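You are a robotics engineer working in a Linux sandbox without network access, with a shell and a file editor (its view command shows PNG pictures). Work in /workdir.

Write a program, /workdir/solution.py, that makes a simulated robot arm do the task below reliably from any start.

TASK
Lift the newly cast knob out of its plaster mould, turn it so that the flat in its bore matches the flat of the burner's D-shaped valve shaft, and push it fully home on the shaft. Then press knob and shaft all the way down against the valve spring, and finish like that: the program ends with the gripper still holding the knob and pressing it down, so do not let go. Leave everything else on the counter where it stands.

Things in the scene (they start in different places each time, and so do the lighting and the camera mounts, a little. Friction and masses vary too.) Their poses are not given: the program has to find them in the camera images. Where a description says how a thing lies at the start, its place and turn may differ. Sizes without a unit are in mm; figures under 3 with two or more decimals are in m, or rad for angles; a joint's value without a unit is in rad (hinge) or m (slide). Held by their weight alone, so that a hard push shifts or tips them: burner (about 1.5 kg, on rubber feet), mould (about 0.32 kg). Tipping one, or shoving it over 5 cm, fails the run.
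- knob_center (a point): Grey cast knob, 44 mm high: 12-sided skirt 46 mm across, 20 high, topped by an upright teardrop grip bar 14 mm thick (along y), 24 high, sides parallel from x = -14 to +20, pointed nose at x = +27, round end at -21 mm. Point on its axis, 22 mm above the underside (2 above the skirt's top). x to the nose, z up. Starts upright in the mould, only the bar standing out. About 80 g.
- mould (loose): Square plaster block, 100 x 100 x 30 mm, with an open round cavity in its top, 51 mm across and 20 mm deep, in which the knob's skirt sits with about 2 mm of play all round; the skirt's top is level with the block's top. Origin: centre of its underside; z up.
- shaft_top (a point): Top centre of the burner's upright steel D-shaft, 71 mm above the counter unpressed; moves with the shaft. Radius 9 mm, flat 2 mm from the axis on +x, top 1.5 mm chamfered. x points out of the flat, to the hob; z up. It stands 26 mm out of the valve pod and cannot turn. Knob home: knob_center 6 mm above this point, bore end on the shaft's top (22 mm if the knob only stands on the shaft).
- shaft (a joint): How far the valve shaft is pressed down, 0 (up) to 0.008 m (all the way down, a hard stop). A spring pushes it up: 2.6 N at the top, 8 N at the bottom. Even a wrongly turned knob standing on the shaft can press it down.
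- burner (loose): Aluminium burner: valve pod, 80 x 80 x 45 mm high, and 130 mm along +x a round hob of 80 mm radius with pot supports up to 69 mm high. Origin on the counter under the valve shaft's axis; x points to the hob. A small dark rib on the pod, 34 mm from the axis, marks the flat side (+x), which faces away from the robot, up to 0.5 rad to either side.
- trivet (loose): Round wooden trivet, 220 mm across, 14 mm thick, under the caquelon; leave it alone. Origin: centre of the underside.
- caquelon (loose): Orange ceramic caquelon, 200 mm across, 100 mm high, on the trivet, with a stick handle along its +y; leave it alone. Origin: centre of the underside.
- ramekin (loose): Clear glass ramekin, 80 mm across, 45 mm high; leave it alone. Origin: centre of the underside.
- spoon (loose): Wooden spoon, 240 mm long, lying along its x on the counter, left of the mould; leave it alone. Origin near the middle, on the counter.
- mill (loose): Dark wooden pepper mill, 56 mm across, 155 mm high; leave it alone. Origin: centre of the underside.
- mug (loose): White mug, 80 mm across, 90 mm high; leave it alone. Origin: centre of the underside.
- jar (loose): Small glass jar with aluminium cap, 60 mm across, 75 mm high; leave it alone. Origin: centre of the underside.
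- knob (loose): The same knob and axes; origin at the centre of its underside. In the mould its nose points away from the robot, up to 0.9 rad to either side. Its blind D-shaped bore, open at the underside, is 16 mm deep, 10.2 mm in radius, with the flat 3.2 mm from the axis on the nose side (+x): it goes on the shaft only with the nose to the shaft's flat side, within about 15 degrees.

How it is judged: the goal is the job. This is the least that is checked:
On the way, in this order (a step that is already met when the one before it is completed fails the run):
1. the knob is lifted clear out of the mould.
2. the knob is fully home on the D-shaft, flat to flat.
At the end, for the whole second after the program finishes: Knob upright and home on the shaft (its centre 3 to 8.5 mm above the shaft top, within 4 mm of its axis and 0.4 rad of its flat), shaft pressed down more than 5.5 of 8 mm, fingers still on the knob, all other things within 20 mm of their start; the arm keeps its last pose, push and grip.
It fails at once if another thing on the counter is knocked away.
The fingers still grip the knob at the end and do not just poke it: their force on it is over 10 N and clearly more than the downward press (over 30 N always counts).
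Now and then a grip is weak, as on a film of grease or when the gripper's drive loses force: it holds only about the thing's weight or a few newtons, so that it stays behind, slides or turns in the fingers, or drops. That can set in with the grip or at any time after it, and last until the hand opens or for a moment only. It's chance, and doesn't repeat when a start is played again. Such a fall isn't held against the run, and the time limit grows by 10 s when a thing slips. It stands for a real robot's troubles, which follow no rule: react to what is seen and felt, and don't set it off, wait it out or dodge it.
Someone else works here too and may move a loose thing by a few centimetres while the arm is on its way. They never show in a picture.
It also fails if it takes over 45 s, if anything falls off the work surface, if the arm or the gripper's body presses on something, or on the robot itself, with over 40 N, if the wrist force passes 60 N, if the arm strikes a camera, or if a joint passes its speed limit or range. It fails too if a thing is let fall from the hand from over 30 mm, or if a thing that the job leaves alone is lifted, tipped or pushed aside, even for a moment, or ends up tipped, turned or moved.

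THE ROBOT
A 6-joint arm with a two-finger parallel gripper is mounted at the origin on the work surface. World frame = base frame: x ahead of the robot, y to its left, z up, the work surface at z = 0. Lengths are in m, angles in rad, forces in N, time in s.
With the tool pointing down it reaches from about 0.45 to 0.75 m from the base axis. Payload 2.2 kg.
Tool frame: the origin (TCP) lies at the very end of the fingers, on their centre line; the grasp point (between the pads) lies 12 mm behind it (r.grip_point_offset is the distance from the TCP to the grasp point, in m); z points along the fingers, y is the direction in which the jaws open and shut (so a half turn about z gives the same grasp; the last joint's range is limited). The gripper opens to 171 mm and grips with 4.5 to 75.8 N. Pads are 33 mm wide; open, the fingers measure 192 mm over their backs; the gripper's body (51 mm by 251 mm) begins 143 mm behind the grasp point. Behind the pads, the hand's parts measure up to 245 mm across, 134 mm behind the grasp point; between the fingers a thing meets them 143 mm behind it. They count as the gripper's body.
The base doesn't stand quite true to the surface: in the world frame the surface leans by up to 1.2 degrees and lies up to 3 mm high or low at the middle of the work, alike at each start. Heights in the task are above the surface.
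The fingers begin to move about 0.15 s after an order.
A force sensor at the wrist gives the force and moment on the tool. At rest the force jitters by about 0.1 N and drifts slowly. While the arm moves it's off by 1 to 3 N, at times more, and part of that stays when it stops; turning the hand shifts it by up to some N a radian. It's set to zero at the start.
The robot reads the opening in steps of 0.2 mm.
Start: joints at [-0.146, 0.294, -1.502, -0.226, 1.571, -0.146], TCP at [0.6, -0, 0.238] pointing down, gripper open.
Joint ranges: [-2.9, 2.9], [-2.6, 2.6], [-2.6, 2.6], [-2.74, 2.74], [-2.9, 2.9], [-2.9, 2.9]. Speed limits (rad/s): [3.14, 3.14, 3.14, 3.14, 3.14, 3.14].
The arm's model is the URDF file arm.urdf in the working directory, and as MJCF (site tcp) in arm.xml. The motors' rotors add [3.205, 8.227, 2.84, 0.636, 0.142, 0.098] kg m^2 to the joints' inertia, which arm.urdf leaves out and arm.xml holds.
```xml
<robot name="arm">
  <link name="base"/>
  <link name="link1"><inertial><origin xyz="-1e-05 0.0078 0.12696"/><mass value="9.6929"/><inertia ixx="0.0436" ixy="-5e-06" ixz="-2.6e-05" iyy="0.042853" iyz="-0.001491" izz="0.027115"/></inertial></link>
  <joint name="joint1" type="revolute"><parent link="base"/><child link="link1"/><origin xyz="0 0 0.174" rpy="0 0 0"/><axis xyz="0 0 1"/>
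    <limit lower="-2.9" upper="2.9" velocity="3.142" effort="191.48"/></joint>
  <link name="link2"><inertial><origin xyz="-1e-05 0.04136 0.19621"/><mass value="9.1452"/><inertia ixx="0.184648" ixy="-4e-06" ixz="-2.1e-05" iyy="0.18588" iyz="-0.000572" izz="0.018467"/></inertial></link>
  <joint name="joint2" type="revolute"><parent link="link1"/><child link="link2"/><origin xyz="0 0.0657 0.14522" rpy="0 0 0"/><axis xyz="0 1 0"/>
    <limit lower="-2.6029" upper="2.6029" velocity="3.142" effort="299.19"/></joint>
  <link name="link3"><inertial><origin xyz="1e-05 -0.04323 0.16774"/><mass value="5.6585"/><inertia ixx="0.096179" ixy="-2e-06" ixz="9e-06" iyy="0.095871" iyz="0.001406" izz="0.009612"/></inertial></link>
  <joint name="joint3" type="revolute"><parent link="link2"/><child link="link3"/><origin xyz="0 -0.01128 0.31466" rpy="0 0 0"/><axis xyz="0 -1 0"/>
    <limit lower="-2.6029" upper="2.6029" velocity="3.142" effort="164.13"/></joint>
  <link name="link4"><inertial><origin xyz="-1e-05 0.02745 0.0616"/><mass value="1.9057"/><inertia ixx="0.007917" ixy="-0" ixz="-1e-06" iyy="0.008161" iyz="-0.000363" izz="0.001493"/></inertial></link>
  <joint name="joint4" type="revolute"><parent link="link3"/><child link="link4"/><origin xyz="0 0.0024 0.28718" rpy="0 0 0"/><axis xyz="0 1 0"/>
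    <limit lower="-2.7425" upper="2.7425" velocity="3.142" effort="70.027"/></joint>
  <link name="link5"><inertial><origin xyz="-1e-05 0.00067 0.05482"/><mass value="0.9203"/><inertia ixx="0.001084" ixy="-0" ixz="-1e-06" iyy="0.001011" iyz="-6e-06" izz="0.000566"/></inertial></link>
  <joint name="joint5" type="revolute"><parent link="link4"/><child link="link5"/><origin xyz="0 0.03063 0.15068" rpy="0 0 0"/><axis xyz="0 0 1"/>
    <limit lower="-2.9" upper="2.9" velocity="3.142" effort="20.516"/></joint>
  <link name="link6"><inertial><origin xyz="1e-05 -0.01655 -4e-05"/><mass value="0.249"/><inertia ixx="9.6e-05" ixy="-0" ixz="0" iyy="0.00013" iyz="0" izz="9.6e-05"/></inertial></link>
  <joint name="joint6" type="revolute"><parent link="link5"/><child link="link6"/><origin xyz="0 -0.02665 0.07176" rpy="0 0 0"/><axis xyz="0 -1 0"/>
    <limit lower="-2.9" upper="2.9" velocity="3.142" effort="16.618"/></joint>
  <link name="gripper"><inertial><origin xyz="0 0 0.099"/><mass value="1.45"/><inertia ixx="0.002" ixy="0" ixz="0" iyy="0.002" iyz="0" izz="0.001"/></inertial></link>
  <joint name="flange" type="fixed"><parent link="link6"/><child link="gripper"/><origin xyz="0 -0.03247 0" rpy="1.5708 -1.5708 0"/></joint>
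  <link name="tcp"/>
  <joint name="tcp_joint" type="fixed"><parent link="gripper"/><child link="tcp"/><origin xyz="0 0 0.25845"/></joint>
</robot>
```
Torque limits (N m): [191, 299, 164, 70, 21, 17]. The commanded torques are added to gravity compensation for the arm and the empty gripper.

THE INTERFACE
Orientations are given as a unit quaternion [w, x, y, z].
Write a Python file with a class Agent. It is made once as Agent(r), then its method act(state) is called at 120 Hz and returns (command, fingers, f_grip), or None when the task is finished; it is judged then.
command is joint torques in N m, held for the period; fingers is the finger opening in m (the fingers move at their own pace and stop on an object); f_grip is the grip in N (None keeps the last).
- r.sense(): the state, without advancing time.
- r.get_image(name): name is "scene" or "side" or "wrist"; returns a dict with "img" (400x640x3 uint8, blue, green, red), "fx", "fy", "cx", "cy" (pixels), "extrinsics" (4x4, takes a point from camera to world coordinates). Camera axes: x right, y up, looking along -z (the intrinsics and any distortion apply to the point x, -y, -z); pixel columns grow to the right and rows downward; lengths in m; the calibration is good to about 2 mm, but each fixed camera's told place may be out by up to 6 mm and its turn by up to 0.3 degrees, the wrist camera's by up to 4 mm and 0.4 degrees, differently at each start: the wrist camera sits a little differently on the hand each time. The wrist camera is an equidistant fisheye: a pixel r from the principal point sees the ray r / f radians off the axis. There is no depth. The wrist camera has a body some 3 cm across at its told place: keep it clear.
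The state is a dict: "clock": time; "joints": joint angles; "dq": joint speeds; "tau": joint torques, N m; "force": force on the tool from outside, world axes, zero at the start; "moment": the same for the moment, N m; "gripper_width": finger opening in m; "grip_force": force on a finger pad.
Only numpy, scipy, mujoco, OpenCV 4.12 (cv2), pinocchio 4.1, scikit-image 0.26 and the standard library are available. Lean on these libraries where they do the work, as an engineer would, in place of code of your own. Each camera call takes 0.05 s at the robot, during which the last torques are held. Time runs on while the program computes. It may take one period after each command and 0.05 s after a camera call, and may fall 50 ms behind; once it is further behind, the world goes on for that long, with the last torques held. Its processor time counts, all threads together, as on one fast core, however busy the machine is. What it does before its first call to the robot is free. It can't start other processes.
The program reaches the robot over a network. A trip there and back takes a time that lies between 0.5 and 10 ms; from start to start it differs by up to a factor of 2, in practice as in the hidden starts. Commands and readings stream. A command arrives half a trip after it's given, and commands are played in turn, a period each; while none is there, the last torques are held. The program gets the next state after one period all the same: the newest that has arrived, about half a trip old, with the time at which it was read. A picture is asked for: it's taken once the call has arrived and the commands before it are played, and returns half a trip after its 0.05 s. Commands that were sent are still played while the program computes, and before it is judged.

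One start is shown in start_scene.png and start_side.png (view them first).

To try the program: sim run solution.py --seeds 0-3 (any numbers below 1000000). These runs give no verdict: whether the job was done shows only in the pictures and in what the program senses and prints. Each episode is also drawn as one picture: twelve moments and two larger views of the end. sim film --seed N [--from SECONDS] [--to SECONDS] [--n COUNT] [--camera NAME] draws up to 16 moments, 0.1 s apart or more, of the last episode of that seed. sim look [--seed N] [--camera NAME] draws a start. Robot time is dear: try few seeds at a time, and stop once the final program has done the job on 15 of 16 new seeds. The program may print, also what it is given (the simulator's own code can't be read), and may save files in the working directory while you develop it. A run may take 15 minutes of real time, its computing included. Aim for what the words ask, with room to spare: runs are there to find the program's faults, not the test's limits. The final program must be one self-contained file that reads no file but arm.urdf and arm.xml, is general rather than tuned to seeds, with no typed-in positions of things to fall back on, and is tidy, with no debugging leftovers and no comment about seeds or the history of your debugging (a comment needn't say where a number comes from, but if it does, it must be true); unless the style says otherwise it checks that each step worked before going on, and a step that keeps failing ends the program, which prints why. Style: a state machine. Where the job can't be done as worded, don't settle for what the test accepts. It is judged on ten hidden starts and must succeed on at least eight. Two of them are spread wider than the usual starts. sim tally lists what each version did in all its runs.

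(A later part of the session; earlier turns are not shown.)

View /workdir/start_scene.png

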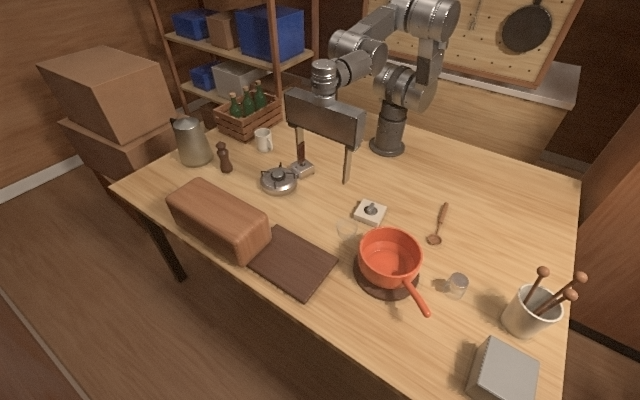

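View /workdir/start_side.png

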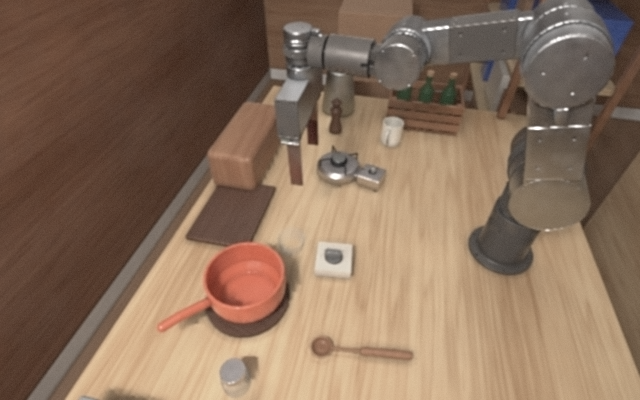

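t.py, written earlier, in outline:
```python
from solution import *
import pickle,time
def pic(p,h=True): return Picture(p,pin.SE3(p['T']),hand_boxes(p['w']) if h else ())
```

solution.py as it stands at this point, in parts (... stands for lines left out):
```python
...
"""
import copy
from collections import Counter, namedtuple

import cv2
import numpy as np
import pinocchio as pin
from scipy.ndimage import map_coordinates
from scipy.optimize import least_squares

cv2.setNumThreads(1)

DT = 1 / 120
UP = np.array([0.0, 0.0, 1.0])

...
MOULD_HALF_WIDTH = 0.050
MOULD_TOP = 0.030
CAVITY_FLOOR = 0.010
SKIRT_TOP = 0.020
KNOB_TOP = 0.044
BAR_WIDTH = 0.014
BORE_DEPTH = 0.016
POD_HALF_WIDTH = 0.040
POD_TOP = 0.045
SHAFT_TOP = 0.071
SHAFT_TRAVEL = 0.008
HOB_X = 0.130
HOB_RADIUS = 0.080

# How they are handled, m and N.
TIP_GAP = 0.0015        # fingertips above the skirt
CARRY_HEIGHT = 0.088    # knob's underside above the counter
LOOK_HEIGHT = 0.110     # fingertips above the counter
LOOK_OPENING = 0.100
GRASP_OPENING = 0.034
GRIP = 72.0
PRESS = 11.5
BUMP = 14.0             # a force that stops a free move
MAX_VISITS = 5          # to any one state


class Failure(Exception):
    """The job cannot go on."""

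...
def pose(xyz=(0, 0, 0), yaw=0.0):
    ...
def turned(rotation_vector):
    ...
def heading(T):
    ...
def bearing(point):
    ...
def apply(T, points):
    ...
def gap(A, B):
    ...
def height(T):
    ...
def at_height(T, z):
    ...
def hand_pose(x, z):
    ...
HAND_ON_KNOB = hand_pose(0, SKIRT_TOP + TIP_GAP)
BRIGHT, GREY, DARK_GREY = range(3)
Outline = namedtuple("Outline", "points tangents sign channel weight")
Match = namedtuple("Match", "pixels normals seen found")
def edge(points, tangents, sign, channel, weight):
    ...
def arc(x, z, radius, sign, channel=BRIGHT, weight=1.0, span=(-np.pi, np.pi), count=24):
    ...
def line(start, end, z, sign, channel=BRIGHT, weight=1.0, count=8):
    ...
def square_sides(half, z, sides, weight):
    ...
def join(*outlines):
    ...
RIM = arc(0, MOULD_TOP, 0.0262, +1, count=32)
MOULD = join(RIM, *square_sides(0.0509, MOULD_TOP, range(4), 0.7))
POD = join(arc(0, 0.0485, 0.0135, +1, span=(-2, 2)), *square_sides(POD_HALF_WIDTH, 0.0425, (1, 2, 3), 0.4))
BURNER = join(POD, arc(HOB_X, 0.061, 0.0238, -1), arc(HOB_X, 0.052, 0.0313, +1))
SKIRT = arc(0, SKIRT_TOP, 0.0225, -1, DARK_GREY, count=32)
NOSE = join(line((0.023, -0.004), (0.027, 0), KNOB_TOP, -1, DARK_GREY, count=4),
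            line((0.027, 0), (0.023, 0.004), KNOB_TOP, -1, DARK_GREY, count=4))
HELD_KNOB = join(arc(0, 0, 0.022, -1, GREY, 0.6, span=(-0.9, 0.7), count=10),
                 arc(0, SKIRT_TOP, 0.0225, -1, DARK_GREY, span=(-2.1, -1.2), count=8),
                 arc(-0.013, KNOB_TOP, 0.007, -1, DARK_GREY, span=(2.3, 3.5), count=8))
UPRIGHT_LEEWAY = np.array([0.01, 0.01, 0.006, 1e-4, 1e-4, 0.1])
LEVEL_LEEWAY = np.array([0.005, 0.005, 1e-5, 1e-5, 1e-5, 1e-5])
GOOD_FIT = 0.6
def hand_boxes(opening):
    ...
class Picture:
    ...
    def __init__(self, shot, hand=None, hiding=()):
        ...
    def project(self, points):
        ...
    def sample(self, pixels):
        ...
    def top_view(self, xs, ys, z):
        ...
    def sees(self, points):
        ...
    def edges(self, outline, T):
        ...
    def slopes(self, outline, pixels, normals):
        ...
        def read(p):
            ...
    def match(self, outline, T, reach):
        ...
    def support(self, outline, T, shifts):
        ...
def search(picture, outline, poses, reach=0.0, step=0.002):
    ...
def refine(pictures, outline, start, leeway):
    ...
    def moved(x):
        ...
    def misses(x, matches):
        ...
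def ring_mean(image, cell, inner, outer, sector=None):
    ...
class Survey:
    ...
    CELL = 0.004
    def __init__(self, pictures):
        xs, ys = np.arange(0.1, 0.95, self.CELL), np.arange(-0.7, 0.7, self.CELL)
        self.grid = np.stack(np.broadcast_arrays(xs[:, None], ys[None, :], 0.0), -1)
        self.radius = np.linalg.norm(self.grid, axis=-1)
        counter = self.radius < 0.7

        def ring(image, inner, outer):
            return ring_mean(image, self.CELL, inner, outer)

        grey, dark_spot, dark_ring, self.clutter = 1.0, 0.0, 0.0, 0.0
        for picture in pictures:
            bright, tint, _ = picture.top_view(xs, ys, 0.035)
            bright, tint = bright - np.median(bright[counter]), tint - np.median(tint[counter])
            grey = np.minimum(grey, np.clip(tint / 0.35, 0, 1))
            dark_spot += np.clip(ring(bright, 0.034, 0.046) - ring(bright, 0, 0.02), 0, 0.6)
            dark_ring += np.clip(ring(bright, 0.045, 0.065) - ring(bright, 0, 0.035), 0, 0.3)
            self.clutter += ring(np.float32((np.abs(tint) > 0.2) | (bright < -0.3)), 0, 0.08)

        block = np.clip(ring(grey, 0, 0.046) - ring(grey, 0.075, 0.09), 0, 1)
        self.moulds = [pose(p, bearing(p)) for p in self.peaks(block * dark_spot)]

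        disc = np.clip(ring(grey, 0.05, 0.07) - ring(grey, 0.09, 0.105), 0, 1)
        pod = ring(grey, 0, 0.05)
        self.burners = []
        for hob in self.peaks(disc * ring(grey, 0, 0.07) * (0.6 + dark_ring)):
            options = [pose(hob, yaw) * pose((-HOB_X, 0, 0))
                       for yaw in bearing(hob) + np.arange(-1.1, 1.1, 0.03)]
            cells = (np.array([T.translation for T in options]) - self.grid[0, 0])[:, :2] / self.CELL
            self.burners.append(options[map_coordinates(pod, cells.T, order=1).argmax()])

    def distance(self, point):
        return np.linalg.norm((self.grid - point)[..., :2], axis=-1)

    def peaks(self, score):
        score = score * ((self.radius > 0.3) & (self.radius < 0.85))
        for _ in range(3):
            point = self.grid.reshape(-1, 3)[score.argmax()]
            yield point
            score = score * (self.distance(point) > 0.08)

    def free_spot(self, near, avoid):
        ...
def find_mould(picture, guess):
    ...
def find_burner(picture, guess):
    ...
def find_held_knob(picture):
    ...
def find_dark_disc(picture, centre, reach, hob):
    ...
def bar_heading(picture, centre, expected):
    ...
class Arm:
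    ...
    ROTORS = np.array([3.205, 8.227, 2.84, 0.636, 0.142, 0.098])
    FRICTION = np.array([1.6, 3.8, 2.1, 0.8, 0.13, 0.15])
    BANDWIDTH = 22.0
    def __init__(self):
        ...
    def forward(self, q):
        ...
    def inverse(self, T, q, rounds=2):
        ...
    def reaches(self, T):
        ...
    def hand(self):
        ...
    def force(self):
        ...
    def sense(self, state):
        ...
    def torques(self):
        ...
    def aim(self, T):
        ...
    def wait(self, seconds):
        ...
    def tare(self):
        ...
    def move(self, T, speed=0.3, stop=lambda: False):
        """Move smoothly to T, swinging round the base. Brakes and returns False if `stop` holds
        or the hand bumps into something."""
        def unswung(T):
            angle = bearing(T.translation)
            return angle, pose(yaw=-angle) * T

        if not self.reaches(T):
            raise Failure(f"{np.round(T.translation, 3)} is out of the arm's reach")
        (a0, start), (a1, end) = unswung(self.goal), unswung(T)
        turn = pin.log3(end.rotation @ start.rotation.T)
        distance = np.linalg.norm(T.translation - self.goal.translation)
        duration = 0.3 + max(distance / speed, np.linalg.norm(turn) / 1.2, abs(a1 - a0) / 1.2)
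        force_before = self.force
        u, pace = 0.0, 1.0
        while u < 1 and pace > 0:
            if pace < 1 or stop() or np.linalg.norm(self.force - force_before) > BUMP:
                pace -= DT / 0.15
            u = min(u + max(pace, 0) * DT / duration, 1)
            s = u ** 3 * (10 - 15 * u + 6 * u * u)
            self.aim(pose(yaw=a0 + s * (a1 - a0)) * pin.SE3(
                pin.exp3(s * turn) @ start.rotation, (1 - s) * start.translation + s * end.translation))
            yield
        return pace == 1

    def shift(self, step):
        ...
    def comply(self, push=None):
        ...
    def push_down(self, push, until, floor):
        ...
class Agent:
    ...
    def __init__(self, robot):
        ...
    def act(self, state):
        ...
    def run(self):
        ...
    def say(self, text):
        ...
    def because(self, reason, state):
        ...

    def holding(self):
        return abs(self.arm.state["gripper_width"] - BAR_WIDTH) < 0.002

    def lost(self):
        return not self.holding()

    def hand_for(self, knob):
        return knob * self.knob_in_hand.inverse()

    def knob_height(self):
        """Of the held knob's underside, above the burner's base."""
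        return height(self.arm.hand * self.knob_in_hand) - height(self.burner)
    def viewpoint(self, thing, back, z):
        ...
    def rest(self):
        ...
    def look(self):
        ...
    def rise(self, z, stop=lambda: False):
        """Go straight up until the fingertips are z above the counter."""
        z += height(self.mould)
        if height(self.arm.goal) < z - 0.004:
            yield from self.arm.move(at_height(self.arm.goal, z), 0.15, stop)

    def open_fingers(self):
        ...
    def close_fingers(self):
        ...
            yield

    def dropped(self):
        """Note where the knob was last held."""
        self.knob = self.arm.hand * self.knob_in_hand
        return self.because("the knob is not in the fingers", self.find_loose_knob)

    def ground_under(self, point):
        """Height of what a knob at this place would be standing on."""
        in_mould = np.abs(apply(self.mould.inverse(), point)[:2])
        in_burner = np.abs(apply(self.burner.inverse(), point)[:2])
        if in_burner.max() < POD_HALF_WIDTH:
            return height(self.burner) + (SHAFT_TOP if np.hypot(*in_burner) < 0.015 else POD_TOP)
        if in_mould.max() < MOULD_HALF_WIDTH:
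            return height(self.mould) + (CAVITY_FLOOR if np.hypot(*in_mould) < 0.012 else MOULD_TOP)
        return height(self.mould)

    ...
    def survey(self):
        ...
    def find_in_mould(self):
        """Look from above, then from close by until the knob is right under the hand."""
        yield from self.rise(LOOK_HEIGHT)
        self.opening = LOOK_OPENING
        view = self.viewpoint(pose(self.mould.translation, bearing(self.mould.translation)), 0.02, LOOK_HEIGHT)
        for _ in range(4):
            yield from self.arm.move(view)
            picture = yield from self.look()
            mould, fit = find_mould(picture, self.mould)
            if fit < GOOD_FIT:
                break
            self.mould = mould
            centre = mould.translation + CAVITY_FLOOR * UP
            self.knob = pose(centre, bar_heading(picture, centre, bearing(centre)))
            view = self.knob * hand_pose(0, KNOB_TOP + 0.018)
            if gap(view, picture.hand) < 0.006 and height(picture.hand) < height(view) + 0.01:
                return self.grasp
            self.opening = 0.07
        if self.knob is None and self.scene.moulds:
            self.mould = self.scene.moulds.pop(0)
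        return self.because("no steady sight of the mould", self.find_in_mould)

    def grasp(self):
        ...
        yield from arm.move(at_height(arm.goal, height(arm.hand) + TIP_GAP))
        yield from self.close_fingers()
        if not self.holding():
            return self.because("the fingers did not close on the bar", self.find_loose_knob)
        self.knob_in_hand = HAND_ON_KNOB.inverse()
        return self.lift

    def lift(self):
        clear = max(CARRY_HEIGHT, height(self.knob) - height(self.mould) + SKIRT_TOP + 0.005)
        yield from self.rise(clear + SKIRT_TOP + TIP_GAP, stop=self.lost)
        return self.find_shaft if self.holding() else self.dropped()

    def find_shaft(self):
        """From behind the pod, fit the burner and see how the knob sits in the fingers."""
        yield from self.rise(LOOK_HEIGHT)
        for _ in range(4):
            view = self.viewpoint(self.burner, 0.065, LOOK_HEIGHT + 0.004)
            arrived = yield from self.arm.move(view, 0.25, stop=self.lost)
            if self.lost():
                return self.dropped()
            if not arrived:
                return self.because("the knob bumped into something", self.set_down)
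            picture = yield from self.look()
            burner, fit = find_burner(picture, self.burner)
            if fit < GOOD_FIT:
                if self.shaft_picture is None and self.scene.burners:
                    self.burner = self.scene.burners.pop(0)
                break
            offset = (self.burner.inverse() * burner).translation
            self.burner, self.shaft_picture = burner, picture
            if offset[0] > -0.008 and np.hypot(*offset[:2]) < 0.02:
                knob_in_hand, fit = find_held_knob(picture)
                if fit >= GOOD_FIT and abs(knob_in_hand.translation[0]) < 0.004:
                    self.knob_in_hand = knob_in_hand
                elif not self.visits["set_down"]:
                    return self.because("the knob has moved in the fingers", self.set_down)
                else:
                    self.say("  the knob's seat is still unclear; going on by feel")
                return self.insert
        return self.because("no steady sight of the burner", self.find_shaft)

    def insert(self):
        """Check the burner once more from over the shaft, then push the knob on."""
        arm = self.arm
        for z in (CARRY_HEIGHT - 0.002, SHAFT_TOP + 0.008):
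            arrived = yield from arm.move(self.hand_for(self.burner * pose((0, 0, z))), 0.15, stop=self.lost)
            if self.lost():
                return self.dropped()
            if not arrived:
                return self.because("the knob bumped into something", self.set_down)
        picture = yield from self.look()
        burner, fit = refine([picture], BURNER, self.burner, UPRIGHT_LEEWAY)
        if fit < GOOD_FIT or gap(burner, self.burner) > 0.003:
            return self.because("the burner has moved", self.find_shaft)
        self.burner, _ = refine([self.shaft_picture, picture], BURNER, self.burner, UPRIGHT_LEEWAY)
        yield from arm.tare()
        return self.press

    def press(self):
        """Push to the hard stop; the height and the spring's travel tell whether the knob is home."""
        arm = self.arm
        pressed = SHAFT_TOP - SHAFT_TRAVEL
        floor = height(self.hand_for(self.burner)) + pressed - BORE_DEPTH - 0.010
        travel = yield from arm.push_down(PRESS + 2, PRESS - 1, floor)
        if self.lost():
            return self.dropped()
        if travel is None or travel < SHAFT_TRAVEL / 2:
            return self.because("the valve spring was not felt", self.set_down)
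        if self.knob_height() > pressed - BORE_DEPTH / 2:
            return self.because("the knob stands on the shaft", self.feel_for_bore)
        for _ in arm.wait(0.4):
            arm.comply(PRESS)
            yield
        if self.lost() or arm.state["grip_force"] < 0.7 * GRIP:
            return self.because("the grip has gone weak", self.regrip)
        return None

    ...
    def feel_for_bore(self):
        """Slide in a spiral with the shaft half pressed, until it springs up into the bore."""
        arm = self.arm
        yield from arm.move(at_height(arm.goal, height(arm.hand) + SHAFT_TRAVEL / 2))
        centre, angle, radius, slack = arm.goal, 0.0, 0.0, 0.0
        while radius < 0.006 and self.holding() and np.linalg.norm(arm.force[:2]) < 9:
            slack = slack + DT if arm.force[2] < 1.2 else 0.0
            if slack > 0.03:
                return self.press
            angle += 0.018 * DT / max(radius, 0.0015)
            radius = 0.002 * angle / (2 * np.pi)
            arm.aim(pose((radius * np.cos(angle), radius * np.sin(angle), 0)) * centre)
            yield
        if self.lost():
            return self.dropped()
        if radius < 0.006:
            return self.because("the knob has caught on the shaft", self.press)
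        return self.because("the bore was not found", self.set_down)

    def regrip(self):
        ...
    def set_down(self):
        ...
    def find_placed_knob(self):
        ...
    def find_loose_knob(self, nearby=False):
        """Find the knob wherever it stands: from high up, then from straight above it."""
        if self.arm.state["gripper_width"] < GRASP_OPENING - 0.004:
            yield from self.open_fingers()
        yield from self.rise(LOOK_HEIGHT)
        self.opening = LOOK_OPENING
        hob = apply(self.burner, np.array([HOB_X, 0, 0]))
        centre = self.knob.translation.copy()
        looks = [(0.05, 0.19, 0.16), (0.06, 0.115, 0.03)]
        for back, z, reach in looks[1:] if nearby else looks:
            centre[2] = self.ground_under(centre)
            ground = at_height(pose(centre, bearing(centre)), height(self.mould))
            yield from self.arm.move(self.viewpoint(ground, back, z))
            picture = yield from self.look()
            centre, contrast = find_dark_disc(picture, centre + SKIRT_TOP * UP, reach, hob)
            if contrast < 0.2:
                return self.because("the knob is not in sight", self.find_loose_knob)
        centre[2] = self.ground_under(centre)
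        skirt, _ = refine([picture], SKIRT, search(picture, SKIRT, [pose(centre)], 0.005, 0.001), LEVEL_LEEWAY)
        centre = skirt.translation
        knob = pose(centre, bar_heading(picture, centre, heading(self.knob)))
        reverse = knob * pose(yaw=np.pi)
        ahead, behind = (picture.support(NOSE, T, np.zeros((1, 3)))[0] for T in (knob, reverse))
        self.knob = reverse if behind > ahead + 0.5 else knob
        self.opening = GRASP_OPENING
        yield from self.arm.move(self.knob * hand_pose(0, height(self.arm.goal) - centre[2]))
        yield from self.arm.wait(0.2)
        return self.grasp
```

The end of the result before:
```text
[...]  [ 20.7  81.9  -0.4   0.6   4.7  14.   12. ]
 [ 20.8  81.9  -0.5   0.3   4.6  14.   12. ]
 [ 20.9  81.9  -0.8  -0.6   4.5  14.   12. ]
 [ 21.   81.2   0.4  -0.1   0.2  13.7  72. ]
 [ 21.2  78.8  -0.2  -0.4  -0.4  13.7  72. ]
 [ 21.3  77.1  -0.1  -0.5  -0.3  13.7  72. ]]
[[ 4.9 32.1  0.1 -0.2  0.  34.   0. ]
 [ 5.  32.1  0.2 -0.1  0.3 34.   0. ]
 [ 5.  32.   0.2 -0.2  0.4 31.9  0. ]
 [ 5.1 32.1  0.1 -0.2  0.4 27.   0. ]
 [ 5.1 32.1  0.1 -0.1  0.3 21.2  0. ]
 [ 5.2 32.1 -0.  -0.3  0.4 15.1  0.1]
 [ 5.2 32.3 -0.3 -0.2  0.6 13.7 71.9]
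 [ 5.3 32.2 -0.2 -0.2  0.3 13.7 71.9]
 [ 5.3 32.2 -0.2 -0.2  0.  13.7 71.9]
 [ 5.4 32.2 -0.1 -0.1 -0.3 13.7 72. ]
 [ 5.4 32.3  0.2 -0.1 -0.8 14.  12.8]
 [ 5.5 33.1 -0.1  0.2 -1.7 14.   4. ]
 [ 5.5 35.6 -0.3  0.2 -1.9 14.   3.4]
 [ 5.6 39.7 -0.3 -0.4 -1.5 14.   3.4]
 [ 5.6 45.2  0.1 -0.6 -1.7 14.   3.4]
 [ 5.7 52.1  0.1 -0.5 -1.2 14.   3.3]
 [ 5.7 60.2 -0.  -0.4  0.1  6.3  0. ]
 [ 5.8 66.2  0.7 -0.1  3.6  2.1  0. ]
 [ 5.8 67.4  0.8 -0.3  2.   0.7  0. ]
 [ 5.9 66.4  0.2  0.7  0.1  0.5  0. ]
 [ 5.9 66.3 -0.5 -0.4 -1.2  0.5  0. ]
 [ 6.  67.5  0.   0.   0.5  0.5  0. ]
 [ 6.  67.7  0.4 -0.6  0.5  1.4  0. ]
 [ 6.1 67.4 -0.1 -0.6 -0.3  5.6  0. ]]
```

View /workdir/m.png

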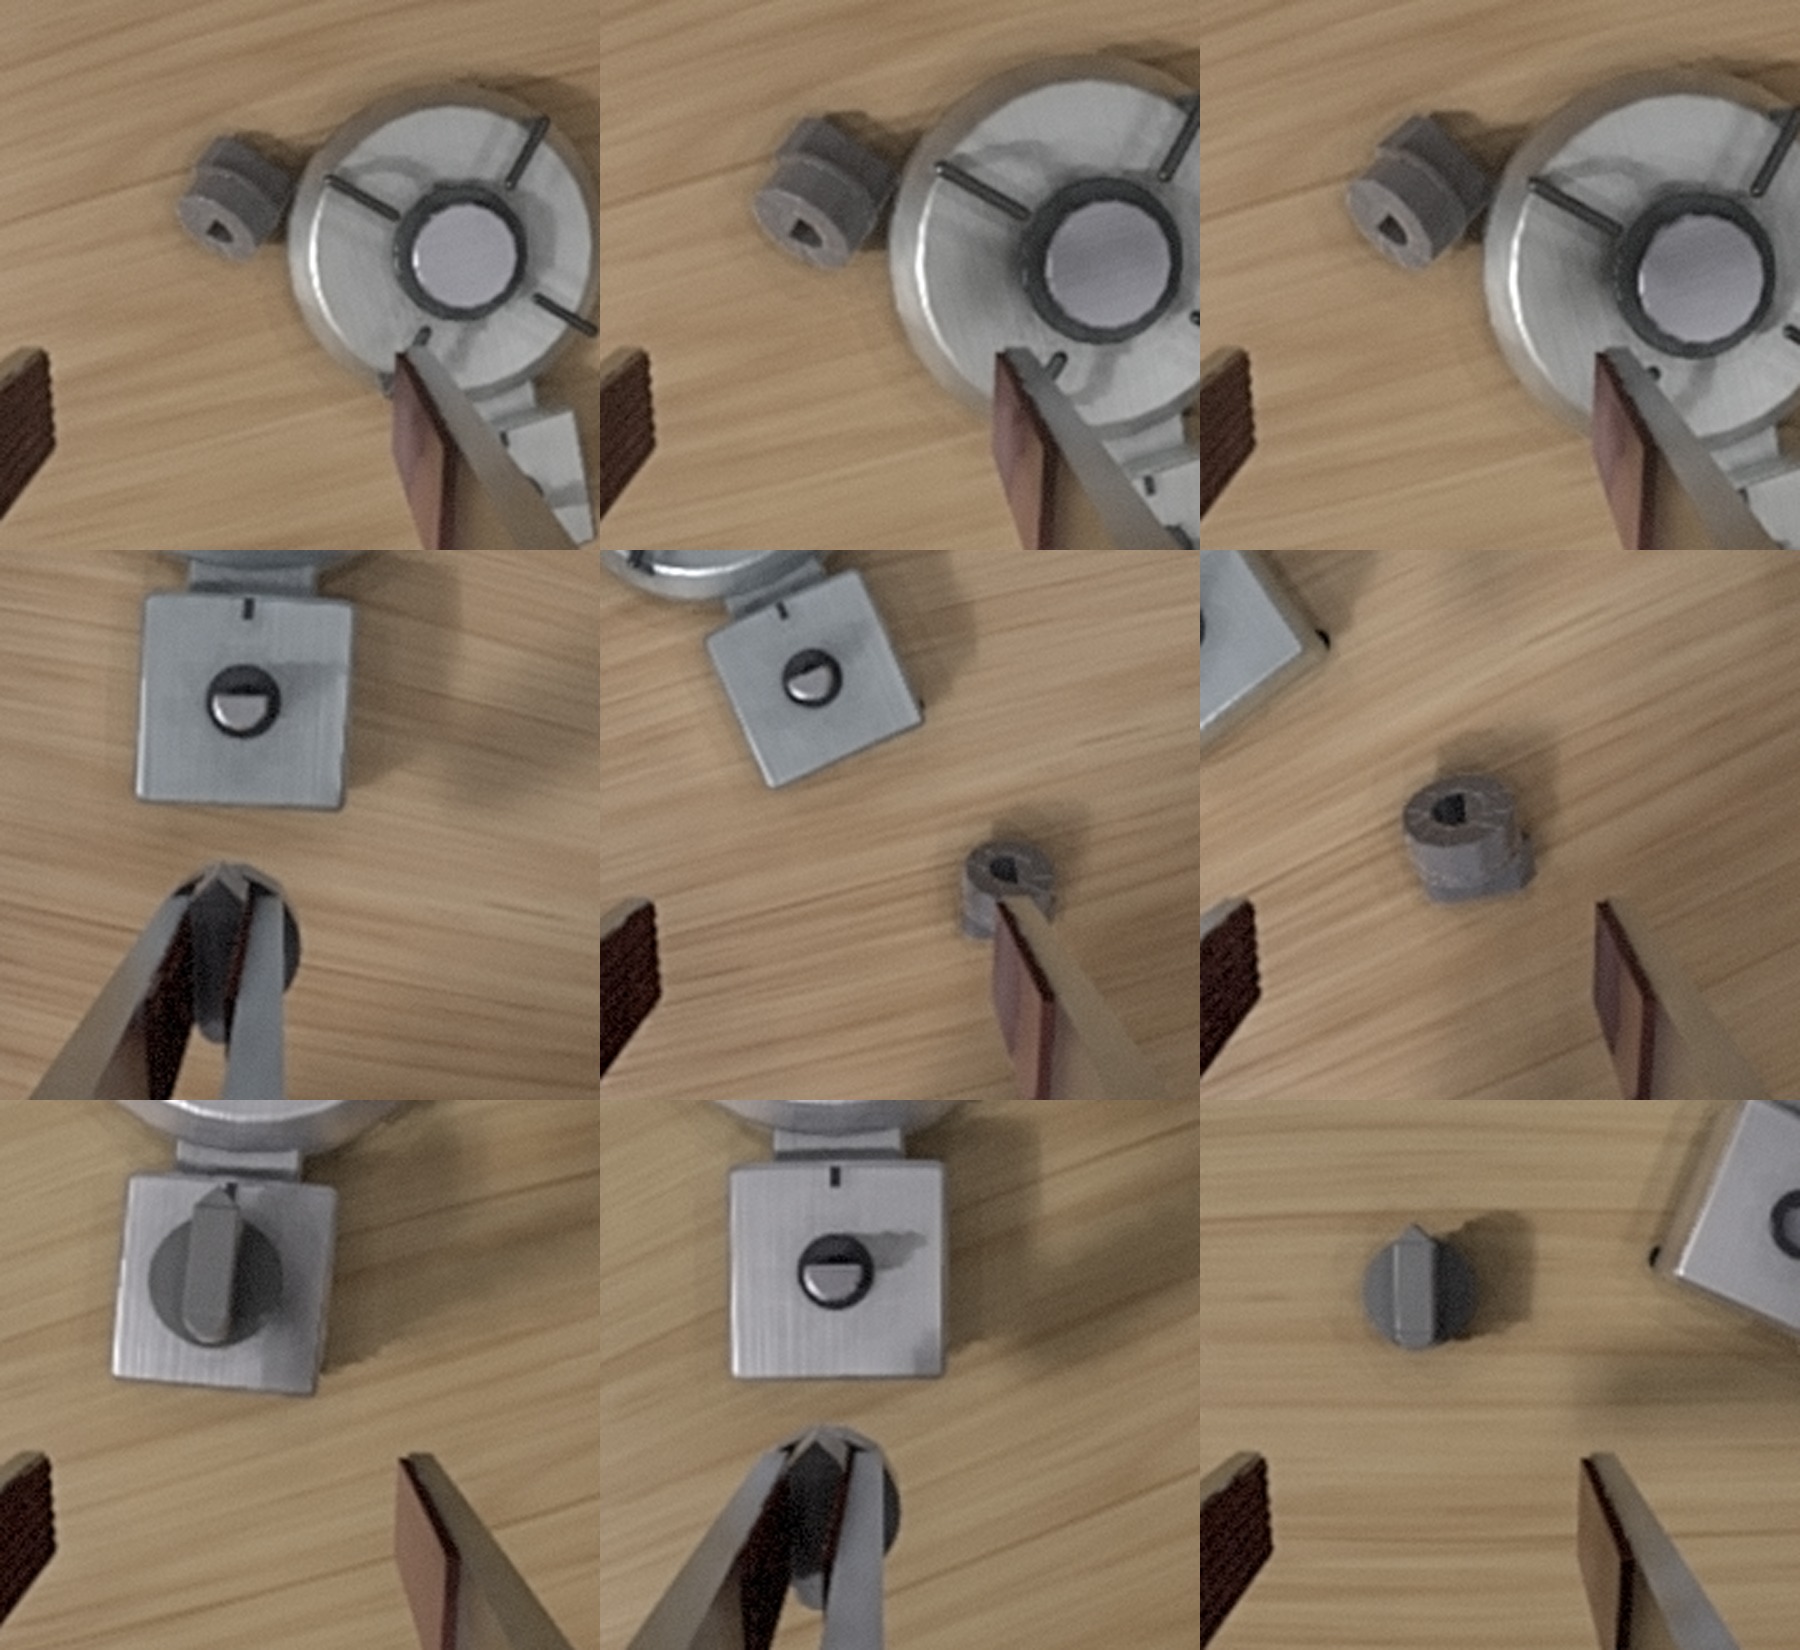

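```bash
cd /workdir; cat > t3.py <<'E'
from t import *
import glob
np.set_printoptions(precision=2)
sc=[]; op=Survey.peaks
def pk(s,score):
    ps=list(op(s,score)); sc.append([score.ravel()[s.distance(p).argmin()] for p in ps[:2]]); return ps
Survey.peaks=pk
for f in sorted(glob.glob('data/r_*.pk')):
    P,L=pickle.load(open(f,'rb')); S=Survey([Picture(p) for p in P[:2]])
    m,q=find_mould(pic(P[2]),S.moulds[0]); m2,q2=find_mould(pic(P[3]),m)
    ys=[bar_heading(pic(p),x.translation+UP*.01,0.) for p,x in ((P[2],m),(P[3],m2))]
    g=L[(L[:,10]<.0145)&(L[:,10]>.0135)&(L[:,0]>0),11]
    print(f[7:12],np.array(sc[-2]),np.array(sc[-1]),'err',round(gap(m,S.moulds[0])*1e3),'yaw',np.array(ys),'bear %.2f r %.2f'%(bearing(m.translation),np.hypot(*m.translation[:2])),'burner %.2f %.2f'%(heading(S.burners[0]),bearing(S.burners[0].translation)),'end yaw %.2f'%heading(pic(P[-1]).hand),'weak',(g<50).sum())
E
python3 t3.py
```

```text
01f8e [0.99 0.31] [0.91 0.34] err 2 yaw [-0.27 -0.27] bear 0.51 r 0.52 burner -0.30 0.06 end yaw -0.32 weak 1
17563 [0.83 0.4 ] [0.83 0.29] err 3 yaw [0.65 0.7 ] bear 0.20 r 0.50 burner -0.08 -0.29 end yaw -0.13 weak 278
30320 [0.89 0.27] [0.82 0.25] err 2 yaw [-0.32 -0.37] bear 0.70 r 0.52 burner -0.41 -0.43 end yaw -0.48 weak 1
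315e6 [0.87 0.4 ] [0.85 0.23] err 4 yaw [-0.27 -0.22] bear 0.54 r 0.58 burner 0.43 -0.50 end yaw 0.36 weak 1
3ab15 [0.86 0.32] [0.71 0.35] err 4 yaw [-0.37 -0.4 ] bear 0.48 r 0.58 burner -0.37 -0.31 end yaw -0.39 weak 7
45bd9 [1.01 0.38] [0.76 0.4 ] err 4 yaw [-0.07 -0.1 ] bear 0.67 r 0.60 burner -0.20 -0.29 end yaw -0.24 weak 17
46745 [0.87 0.34] [0.9  0.34] err 7 yaw [0.15 0.18] bear 0.23 r 0.56 burner 0.10 -0.55 end yaw -0.26 weak 9
67870 [0.82 0.37] [0.88 0.41] err 9 yaw [-0.25 -0.25] bear 0.80 r 0.45 burner 0.17 -0.55 end yaw 0.08 weak 1
776b2 [0.97 0.36] [0.56 0.3 ] err 5 yaw [0.18 0.15] bear 0.58 r 0.52 burner -0.09 -0.54 end yaw -0.14 weak 1
82773 [0.88 0.32] [0.91 0.47] err 8 yaw [-0.72 -0.77] bear 0.43 r 0.50 burner -0.37 -0.49 end yaw -0.42 weak 1
8e70f [1.05 0.26] [0.56 0.38] err 5 yaw [-0.05 -0.05] bear 0.40 r 0.47 burner -0.44 -0.27 end yaw -0.45 weak 1
a6c87 [0.69 0.25] [0.68 0.25] err 8 yaw [0.1  0.08] bear 0.34 r 0.48 burner -0.30 -0.50 end yaw -0.35 weak 39
a9301 [0.87 0.25] [0.85 0.31] err 6 yaw [-0.27 -0.27] bear 0.52 r 0.65 burner -0.36 -0.34 end yaw -0.43 weak 1
afd14 [0.87 0.35] [0.42 0.35] err 1 yaw [-0.15 -0.17] bear 0.46 r 0.59 burner -0.37 -0.38 end yaw -0.41 weak 8
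c3e8f [1.05 0.31] [0.63 0.32] err 7 yaw [0.23 0.23] bear 0.67 r 0.42 burner -0.37 -0.23 end yaw -0.46 weak 1
c6b2c [0.9  0.33] [0.88 0.29] err 4 yaw [-0.27 -0.3 ] bear 0.72 r 0.53 burner -0.38 -0.43 end yaw -0.47 weak 1
d2e18 [0.82 0.45] [0.88 0.28] err 8 yaw [-0.02 -0.02] bear 0.30 r 0.51 burner 0.48 -0.24 end yaw 0.45 weak 1
dbd3f [0.76 0.26] [0.85 0.22] err 13 yaw [0.48 0.5 ] bear 0.16 r 0.43 burner -0.14 -0.23 end yaw -0.15 weak 1
ea223 [0.91 0.33] [0.78 0.31] err 6 yaw [-0.25 -0.22] bear 0.52 r 0.50 burner 0.21 -0.22 end yaw -0.44 weak 7
f44fd [0.71 0.42] [0.5  0.31] err 7 yaw [-0.42 -0.45] bear 0.50 r 0.46 burner 0.05 -0.40 end yaw 0.01 weak 974
f8d59 [0.83 0.29] [0.71 0.22] err 12 yaw [0.3 0.3] bear 0.43 r 0.45 burner -0.39 -0.29 end yaw -0.43 weak 1
```

```bash
cd /workdir; cat > t4.py <<'E'
from t import *
R=[]
xs,ys=np.arange(.8,.3,-.002),np.arange(.4,-.6,-.002)
for n in ('afd14','8e70f','f44fd','776b2'):
    P,L=pickle.load(open(f'data/r_{n}.pk','rb')); r=[];G=[]
    print([(b.translation*1e3) for b in Survey([Picture(p) for p in P[:2]]).burners])
    for p in P[:2]:
        Q=Picture(p); uv=Q.project(np.stack(np.broadcast_arrays(xs[:,None],ys[None],.035),-1)).astype('f4'); r.append(cv2.remap(p['img'],uv,None,1)); t=Q.top_view(xs,ys,.035)[1]; G.append(np.clip((t-np.median(t))/.35,0,1))
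    R.append(np.hstack(r+[cv2.cvtColor((g*255).astype('u1'),8) for g in G]))
cv2.imwrite('m.png',np.vstack(R))
E
python3 t4.py
```

View /workdir/m.png

```text
[array([ 542.7, -217.2,    0. ]), array([523., 138.,   0.]), array([ 574.3, -114.4,    0. ])]
[array([ 546.3, -148.9,    0. ]), array([303.5, 168.5,   0. ]), array([561.5, -32.7,   0. ])]
[array([ 502.2, -214.8,    0. ]), array([409.8,  90. ,   0. ]), array([ 436.1, -307.2,    0. ])]
[array([ 514.5, -308.2,    0. ]), array([440.8, 150.6,   0. ]), array([ 433.7, -388.9,    0. ])]
```

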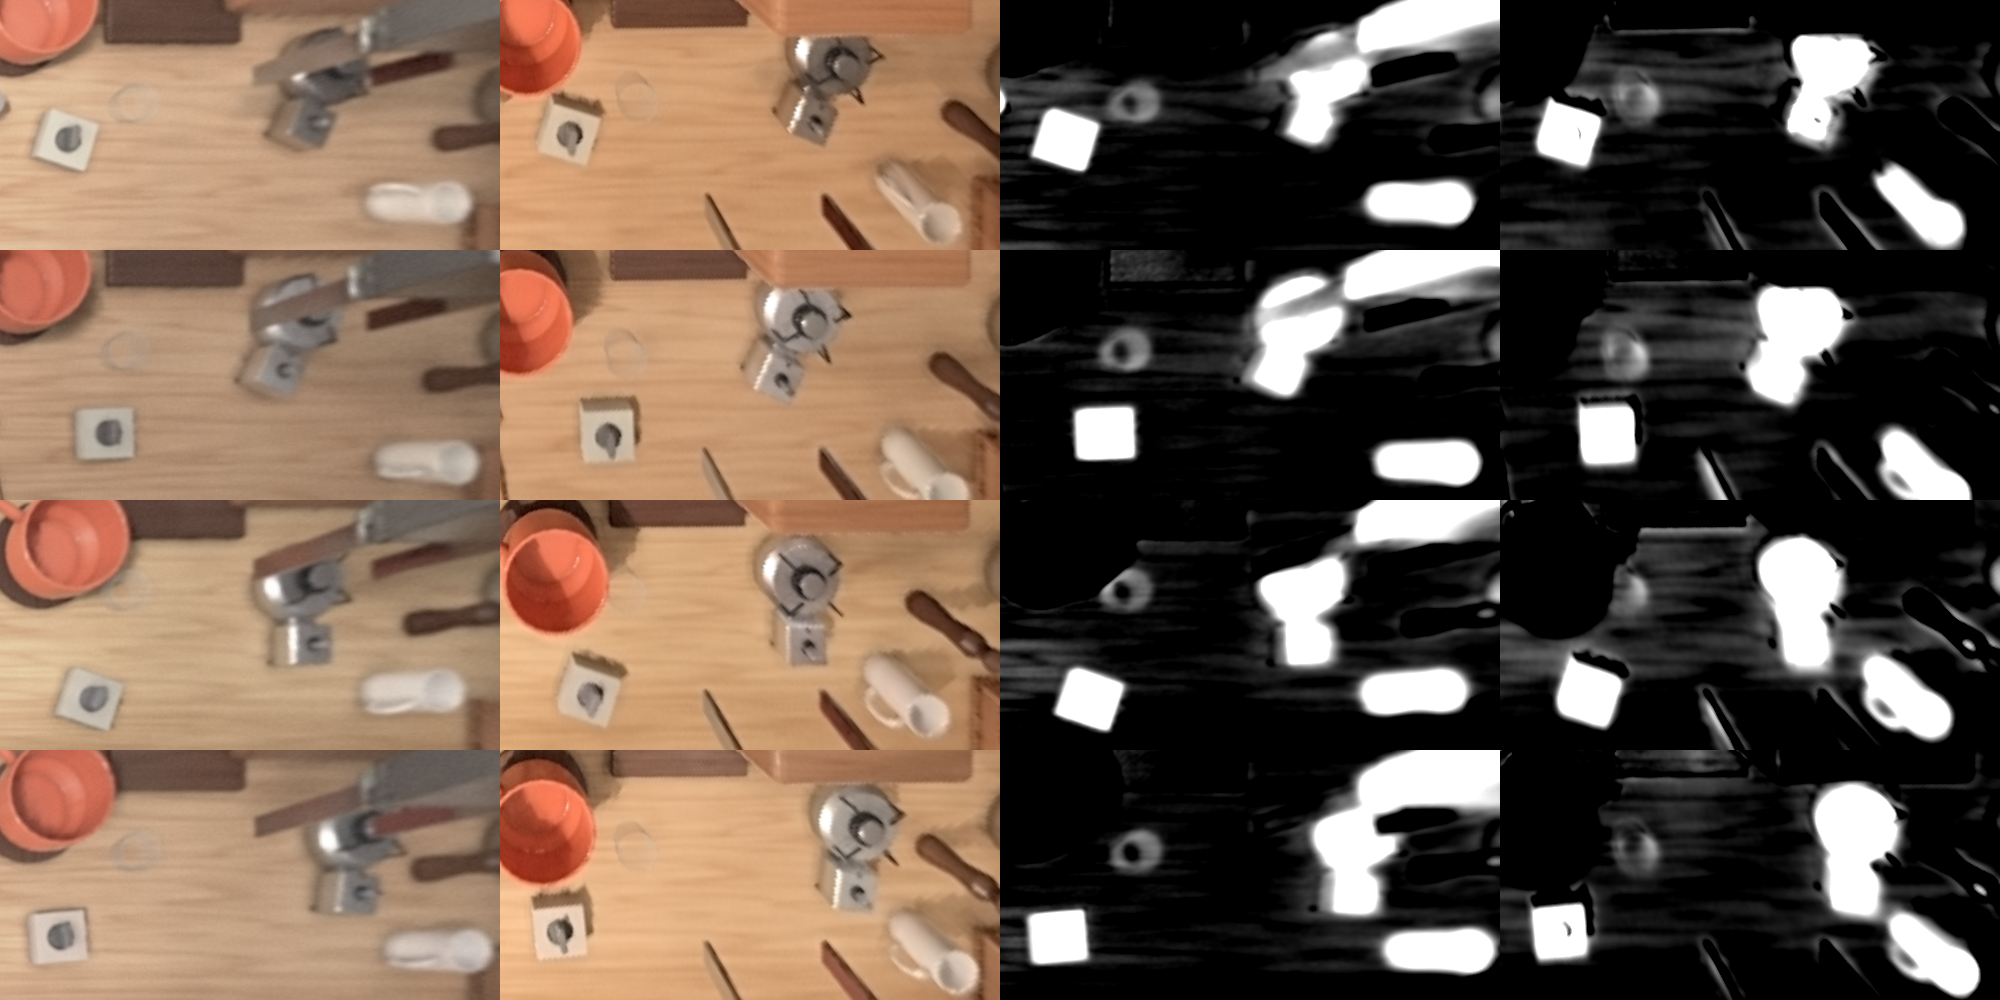

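```bash
cd /workdir; python3 - <<'E'
s=open('solution.py').read()
def rep(a,b):
    global s
    assert a in s,a
    s=s.replace(a,b)
def between(a,b,t):
    global s
    i=s.index(a); j=s.index(b,i) if b else len(s); s=s[:i]+t+s[j:]
rep("from scipy.ndimage import map_coordinates\n","")
between("        grey, dark_spot, dark_ring","    def distance",'''        greys, dark_spot, self.clutter = [], 0.0, 0.0
        for picture in pictures:
            bright, tint, _ = picture.top_view(xs, ys, 0.035)
            bright, tint = bright - np.median(bright[counter]), tint - np.median(tint[counter])
            greys.append(np.clip(tint / 0.35, 0, 1))
            dark_spot += np.clip(ring(bright, 0.034, 0.046) - ring(bright, 0, 0.02), 0, 0.6)
            self.clutter += ring(np.float32((np.abs(tint) > 0.2) | (bright < -0.3)), 0, 0.08)

        # What stands low on the counter shows grey at the same place in every camera.
        grey = np.min(greys, 0)
        block = np.clip(ring(grey, 0, 0.046) - ring(grey, 0.075, 0.09), 0, 1)
        self.moulds = [pose(p, bearing(p)) for p, _ in self.peaks(block * dark_spot)]

        # Part of the hob may be hidden from one camera, so one alone counts too.
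        grey = (grey + np.mean(greys, 0)) / 2 * (self.distance(self.moulds[0].translation) > 0.075)
        yaws = np.arange(-1.0, 1.01, 0.1)
        scores = np.array([cv2.filter2D(grey, -1, self.burner_template(yaw)) for yaw in yaws])
        best_yaw = yaws[scores.argmax(0)].ravel()
        self.burners = [pose(p, best_yaw[i]) * pose((-HOB_X / 2, 0, 0)) for p, i in self.peaks(scores.max(0))]

    def burner_template(self, yaw):
        """Positive on pod and hob, negative just outside them; centred midway between the two."""
        ticks = self.CELL * np.arange(-44, 45)
        cells = np.stack(np.meshgrid(ticks, ticks, 0.0, indexing="ij"), -1)[:, :, 0]
        x, y, _ = apply(pose((HOB_X / 2, 0, 0), -yaw), cells).transpose(2, 0, 1)
        off_pod = np.maximum(np.abs(x), np.abs(y)) - POD_HALF_WIDTH
        off_hob = np.hypot(x - HOB_X, y) - HOB_RADIUS
        pod, hob, around = off_pod < 0, off_hob < -0.005, np.abs(np.minimum(off_pod, off_hob) - 0.018) < 0.012
        return np.float32(0.4 * pod / pod.sum() + 0.6 * hob / hob.sum() - around / around.sum())

''')
rep('''            yield point
''','''            yield point, score.argmax()
''')
rep('''    def peaks(self, score):
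''','''    def peaks(self, score):
        """The three best places, with their flat indices."""
''')
rep("np.linalg.norm(self.force - force_before) > BUMP","np.linalg.norm(self.force) > force_before + BUMP")
rep("force_before = self.force\n","force_before = np.linalg.norm(self.force)\n")
rep('''            self.knob = pose(centre, bar_heading(picture, centre, bearing(centre)))
''','''            self.knob = pose(centre, bar_heading(picture, centre, heading(self.knob) if self.knob else 0.0))
'''.replace("heading(self.knob) if self.knob else 0.0","nose"))
rep('''        view = self.viewpoint(pose(self.mould.translation, bearing(self.mould.translation)), 0.02, LOOK_HEIGHT)
''','''        nose = 0.0 if self.knob is None else heading(self.knob)     # at the start, away from the robot
        view = self.viewpoint(pose(self.mould.translation, nose), 0.02, LOOK_HEIGHT)
''')
rep('''    def hand_for(''','''    def weak(self):
        return self.lost() or self.arm.state["grip_force"] < 0.7 * GRIP

    def slipping(self):
        return self.lost() or self.arm.state["grip_force"] < SLIPPING_GRIP

    def hand_for(''')
rep("PRESS = 11.5\n","SLIPPING_GRIP = 8.0     # too little to carry the knob safely\nPRESS = 11.5\n")
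rep('''if self.lost() or arm.state["grip_force"] < 0.7 * GRIP:''','if self.weak():')
rep('''        if height(self.arm.goal) < z - 0.004:
            yield from self.arm.move(at_height(self.arm.goal, z), 0.15, stop)
''','''        if height(self.arm.goal) > z - 0.004:
            return True
        return (yield from self.arm.move(at_height(self.arm.goal, z), 0.15, stop))
''')
rep('''above the counter."""
        z +=''','''above the counter; False if stopped short."""
        z +=''')
between("    def lift(self)","    def find_shaft",'''    def lift(self):
        """Lift straight up; if the grip fades on the way, put the knob back and take it anew."""
        arm = self.arm
        start = arm.goal
        clear = max(LOOK_HEIGHT, height(start) - height(self.mould) + SKIRT_TOP + 0.005)
        if (yield from self.rise(clear, stop=self.weak)) and not self.weak():
            return self.find_shaft
        if self.holding():
            yield from arm.move(start, 0.15, stop=self.lost)
        if self.lost():
            return self.dropped()
        return self.because("the grip has gone weak", self.find_placed_knob)

''')
rep("CARRY_HEIGHT = 0.088    # knob's underside above the counter\nLOOK_HEIGHT = 0.110     # fingertips above the counter","LOOK_HEIGHT = 0.110     # fingertips above the counter; a held knob then clears shaft and hob")
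rep("(CARRY_HEIGHT - 0.002, SHAFT_TOP + 0.008)","(SHAFT_TOP + 0.015, SHAFT_TOP + 0.008)")
rep('''0.25, stop=self.lost)
            if self.lost():
                return self.dropped()
            if not arrived:
                return self.because("the knob bumped into something", self.set_down)''','''0.25, stop=self.slipping)
            if self.lost():
                return self.dropped()
            if not arrived:
                return self.because("the knob is slipping or has bumped into something", self.set_down)''')
rep('''self.because("the valve spring was not felt", self.set_down)''','''self.missed("the valve spring was not felt")''')
rep('''self.because("the bore was not found", self.set_down)''','''self.missed("the bore was not found")''')
rep('''    def ground_under''','''    def missed(self, reason):
        """After a failed insertion: first look again, next time take the knob anew."""
        return self.because(reason, self.find_shaft if self.visits["insert"] % 2 else self.set_down)

    def ground_under''')
between("    def ground_under","    # ---",'''    def resting_place(self, point):
        """Where the underside of a knob seen at this point is: in the cavity, on the shaft, or on a top."""
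        for thing, half_width, top, seat in ((self.burner, POD_HALF_WIDTH, POD_TOP, SHAFT_TOP),
                                             (self.mould, MOULD_HALF_WIDTH, MOULD_TOP, CAVITY_FLOOR)):
            offset = apply(thing.inverse(), point)[:2]
            if np.linalg.norm(offset) < 0.012:
                return thing.translation + seat * UP, True
            if np.abs(offset).max() < half_width:
                return np.r_[point[:2], height(thing) + top], False
        return np.r_[point[:2], height(self.mould)], False

'''.replace('''"""Where the underside of a knob seen at this point is: in the cavity, on the shaft, or on a top."""''','''"""Where the underside of a knob seen at this point is, and if that is the shaft or the cavity."""'''))
between("        centre = self.knob.translation.copy()","        knob = pose(centre, bar_heading(picture, centre, heading",'''        centre, _ = self.resting_place(self.knob.translation)
        looks = [(0.05, 0.19, 0.16), (0.06, 0.115, 0.03)]
        for back, z, reach in looks[1:] if nearby else looks:
            ground = at_height(pose(centre, bearing(centre)), height(self.mould))
            yield from self.arm.move(self.viewpoint(ground, back, z))
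            picture = yield from self.look()
            disc, contrast = find_dark_disc(picture, centre + SKIRT_TOP * UP, reach, hob)
            if contrast < 0.2:
                return self.because("the knob is not in sight", self.find_loose_knob)
            centre, seated = self.resting_place(disc)
            if seated and gap(pose(centre), self.mould) < 0.001:
                return self.find_in_mould
        if not seated:
            skirt = search(picture, SKIRT, [pose(centre)], reach=0.005, step=0.001)
            centre = refine([picture], SKIRT, skirt, LEVEL_LEEWAY)[0].translation
''')
rep("for _ in arm.wait(0.4):","for _ in arm.wait(0.3):")
open('solution.py','w').write(s)
E
sed -i 's/sc.append(\[score.ravel()\[s.distance(p).argmin()\] for p in ps\[:2\]\])/sc.append([score.ravel()[i] for p,i in ps[:2]])/; s/^    g=L.*/    K=pic(P[-1]).hand; B=S.burners[0]/; s/,.weak.,(g<50).sum())/,"d",round(gap(K,B)*1e3))/' t3.py; python3 t3.py | cut -c1-28,70-; python3 - <<'E'
from t import *
P,L=pickle.load(open('data/r_afd14.pk','rb'));t=time.time();Survey([Picture(p) for p in P[:2]]);print(time.time()-t)
P,L=pickle.load(open('data/r_a6c87.pk','rb'))
l=L[(L[:,0]>4.1)&(L[:,0]<5.1)]; print(np.c_[l[:,0],l[:,3]*1e3,l[:,7:10],l[:,10]*1e3,l[:,11]][::8])
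E
```

```text
01f8e [0.99 0.31] [0.81 0.462 burner -0.30 0.07 end yaw -0.32 d 5
17563 [0.83 0.4 ] [0.79 0.44burner -0.10 -0.28 end yaw -0.13 d 8
30320 [0.89 0.27] [0.83 0.442 burner -0.40 -0.43 end yaw -0.48 d 3
315e6 [0.87 0.4 ] [0.8  0.438 burner 0.40 -0.51 end yaw 0.36 d 16
3ab15 [0.86 0.32] [0.76 0.388 burner -0.30 -0.31 end yaw -0.39 d 27
45bd9 [1.01 0.38] [0.79 0.460 burner -0.20 -0.28 end yaw -0.24 d 30
46745 [0.87 0.34] [0.78 0.45burner 0.10 -0.55 end yaw -0.26 d 153
67870 [0.82 0.37] [0.77 0.395 burner 0.20 -0.55 end yaw 0.08 d 29
776b2 [0.97 0.36] [0.65 0.42burner -0.00 -0.55 end yaw -0.14 d 8
82773 [0.88 0.32] [0.76 0.410 burner -0.40 -0.49 end yaw -0.42 d 27
8e70f [1.05 0.26] [0.7  0.397 burner -0.40 -0.27 end yaw -0.45 d 9
a6c87 [0.69 0.25] [0.76 0.47burner -0.30 -0.50 end yaw -0.35 d 16
a9301 [0.87 0.25] [0.79 0.4 5 burner -0.40 -0.33 end yaw -0.43 d 9
afd14 [0.87 0.35] [0.72 0.419 burner -0.40 -0.38 end yaw -0.41 d 12
c3e8f [1.05 0.31] [0.8  0.43burner -0.40 -0.24 end yaw -0.46 d 7
c6b2c [0.9  0.33] [0.85 0.433 burner -0.40 -0.43 end yaw -0.47 d 12
d2e18 [0.82 0.45] [0.8  0.461 burner 0.50 -0.25 end yaw 0.45 d 10
dbd3f [0.76 0.26] [0.79 0.44 burner -0.10 -0.23 end yaw -0.15 d 16
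ea223 [0.91 0.33] [0.81 0.4 0 burner 0.20 -0.22 end yaw -0.44 d 142
f44fd [0.71 0.42] [0.72 0.416 burner 0.10 -0.40 end yaw 0.01 d 31
f8d59 [0.83 0.29] [0.77 0.46urner -0.40 -0.28 end yaw -0.43 d 25
0.1384296417236328
[[ 4.1 31.4  0.1 -0.1 -0.2 27.   0. ]
 [ 4.2 31.5  0.1  0.1  0.  19.1  0.4]
 [ 4.2 31.7  0.  -0.5  0.8 13.7 71.9]
 [ 4.3 31.7  0.4 -0.4  0.  13.7 71.9]
 [ 4.4 31.7  0.5 -0.4 -0.7 13.7 71.9]
 [ 4.4 31.7  0.3 -0.4 -0.7 14.  22.8]
 [ 4.5 32.4 -0.1 -0.5 -1.6 14.   4.3]
 [ 4.6 36.2 -0.5 -1.  -1.6 14.   3.7]
 [ 4.6 42.8  0.  -1.  -1.5 14.   3.6]
 [ 4.7 51.7 -0.2 -1.1 -1.9 14.   3.6]
 [ 4.8 62.3 -0.7  0.   0.9  4.2  0. ]
 [ 4.8 66.9  0.8 -0.1  3.1  1.2  0. ]
 [ 4.9 65.8 -0.3  0.3  0.   0.5  0. ]
 [ 5.  66.2 -0.4 -0.2 -1.2  0.5  0. ]
 [ 5.  67.3  0.1 -0.3  0.6  0.7  0. ]]
```

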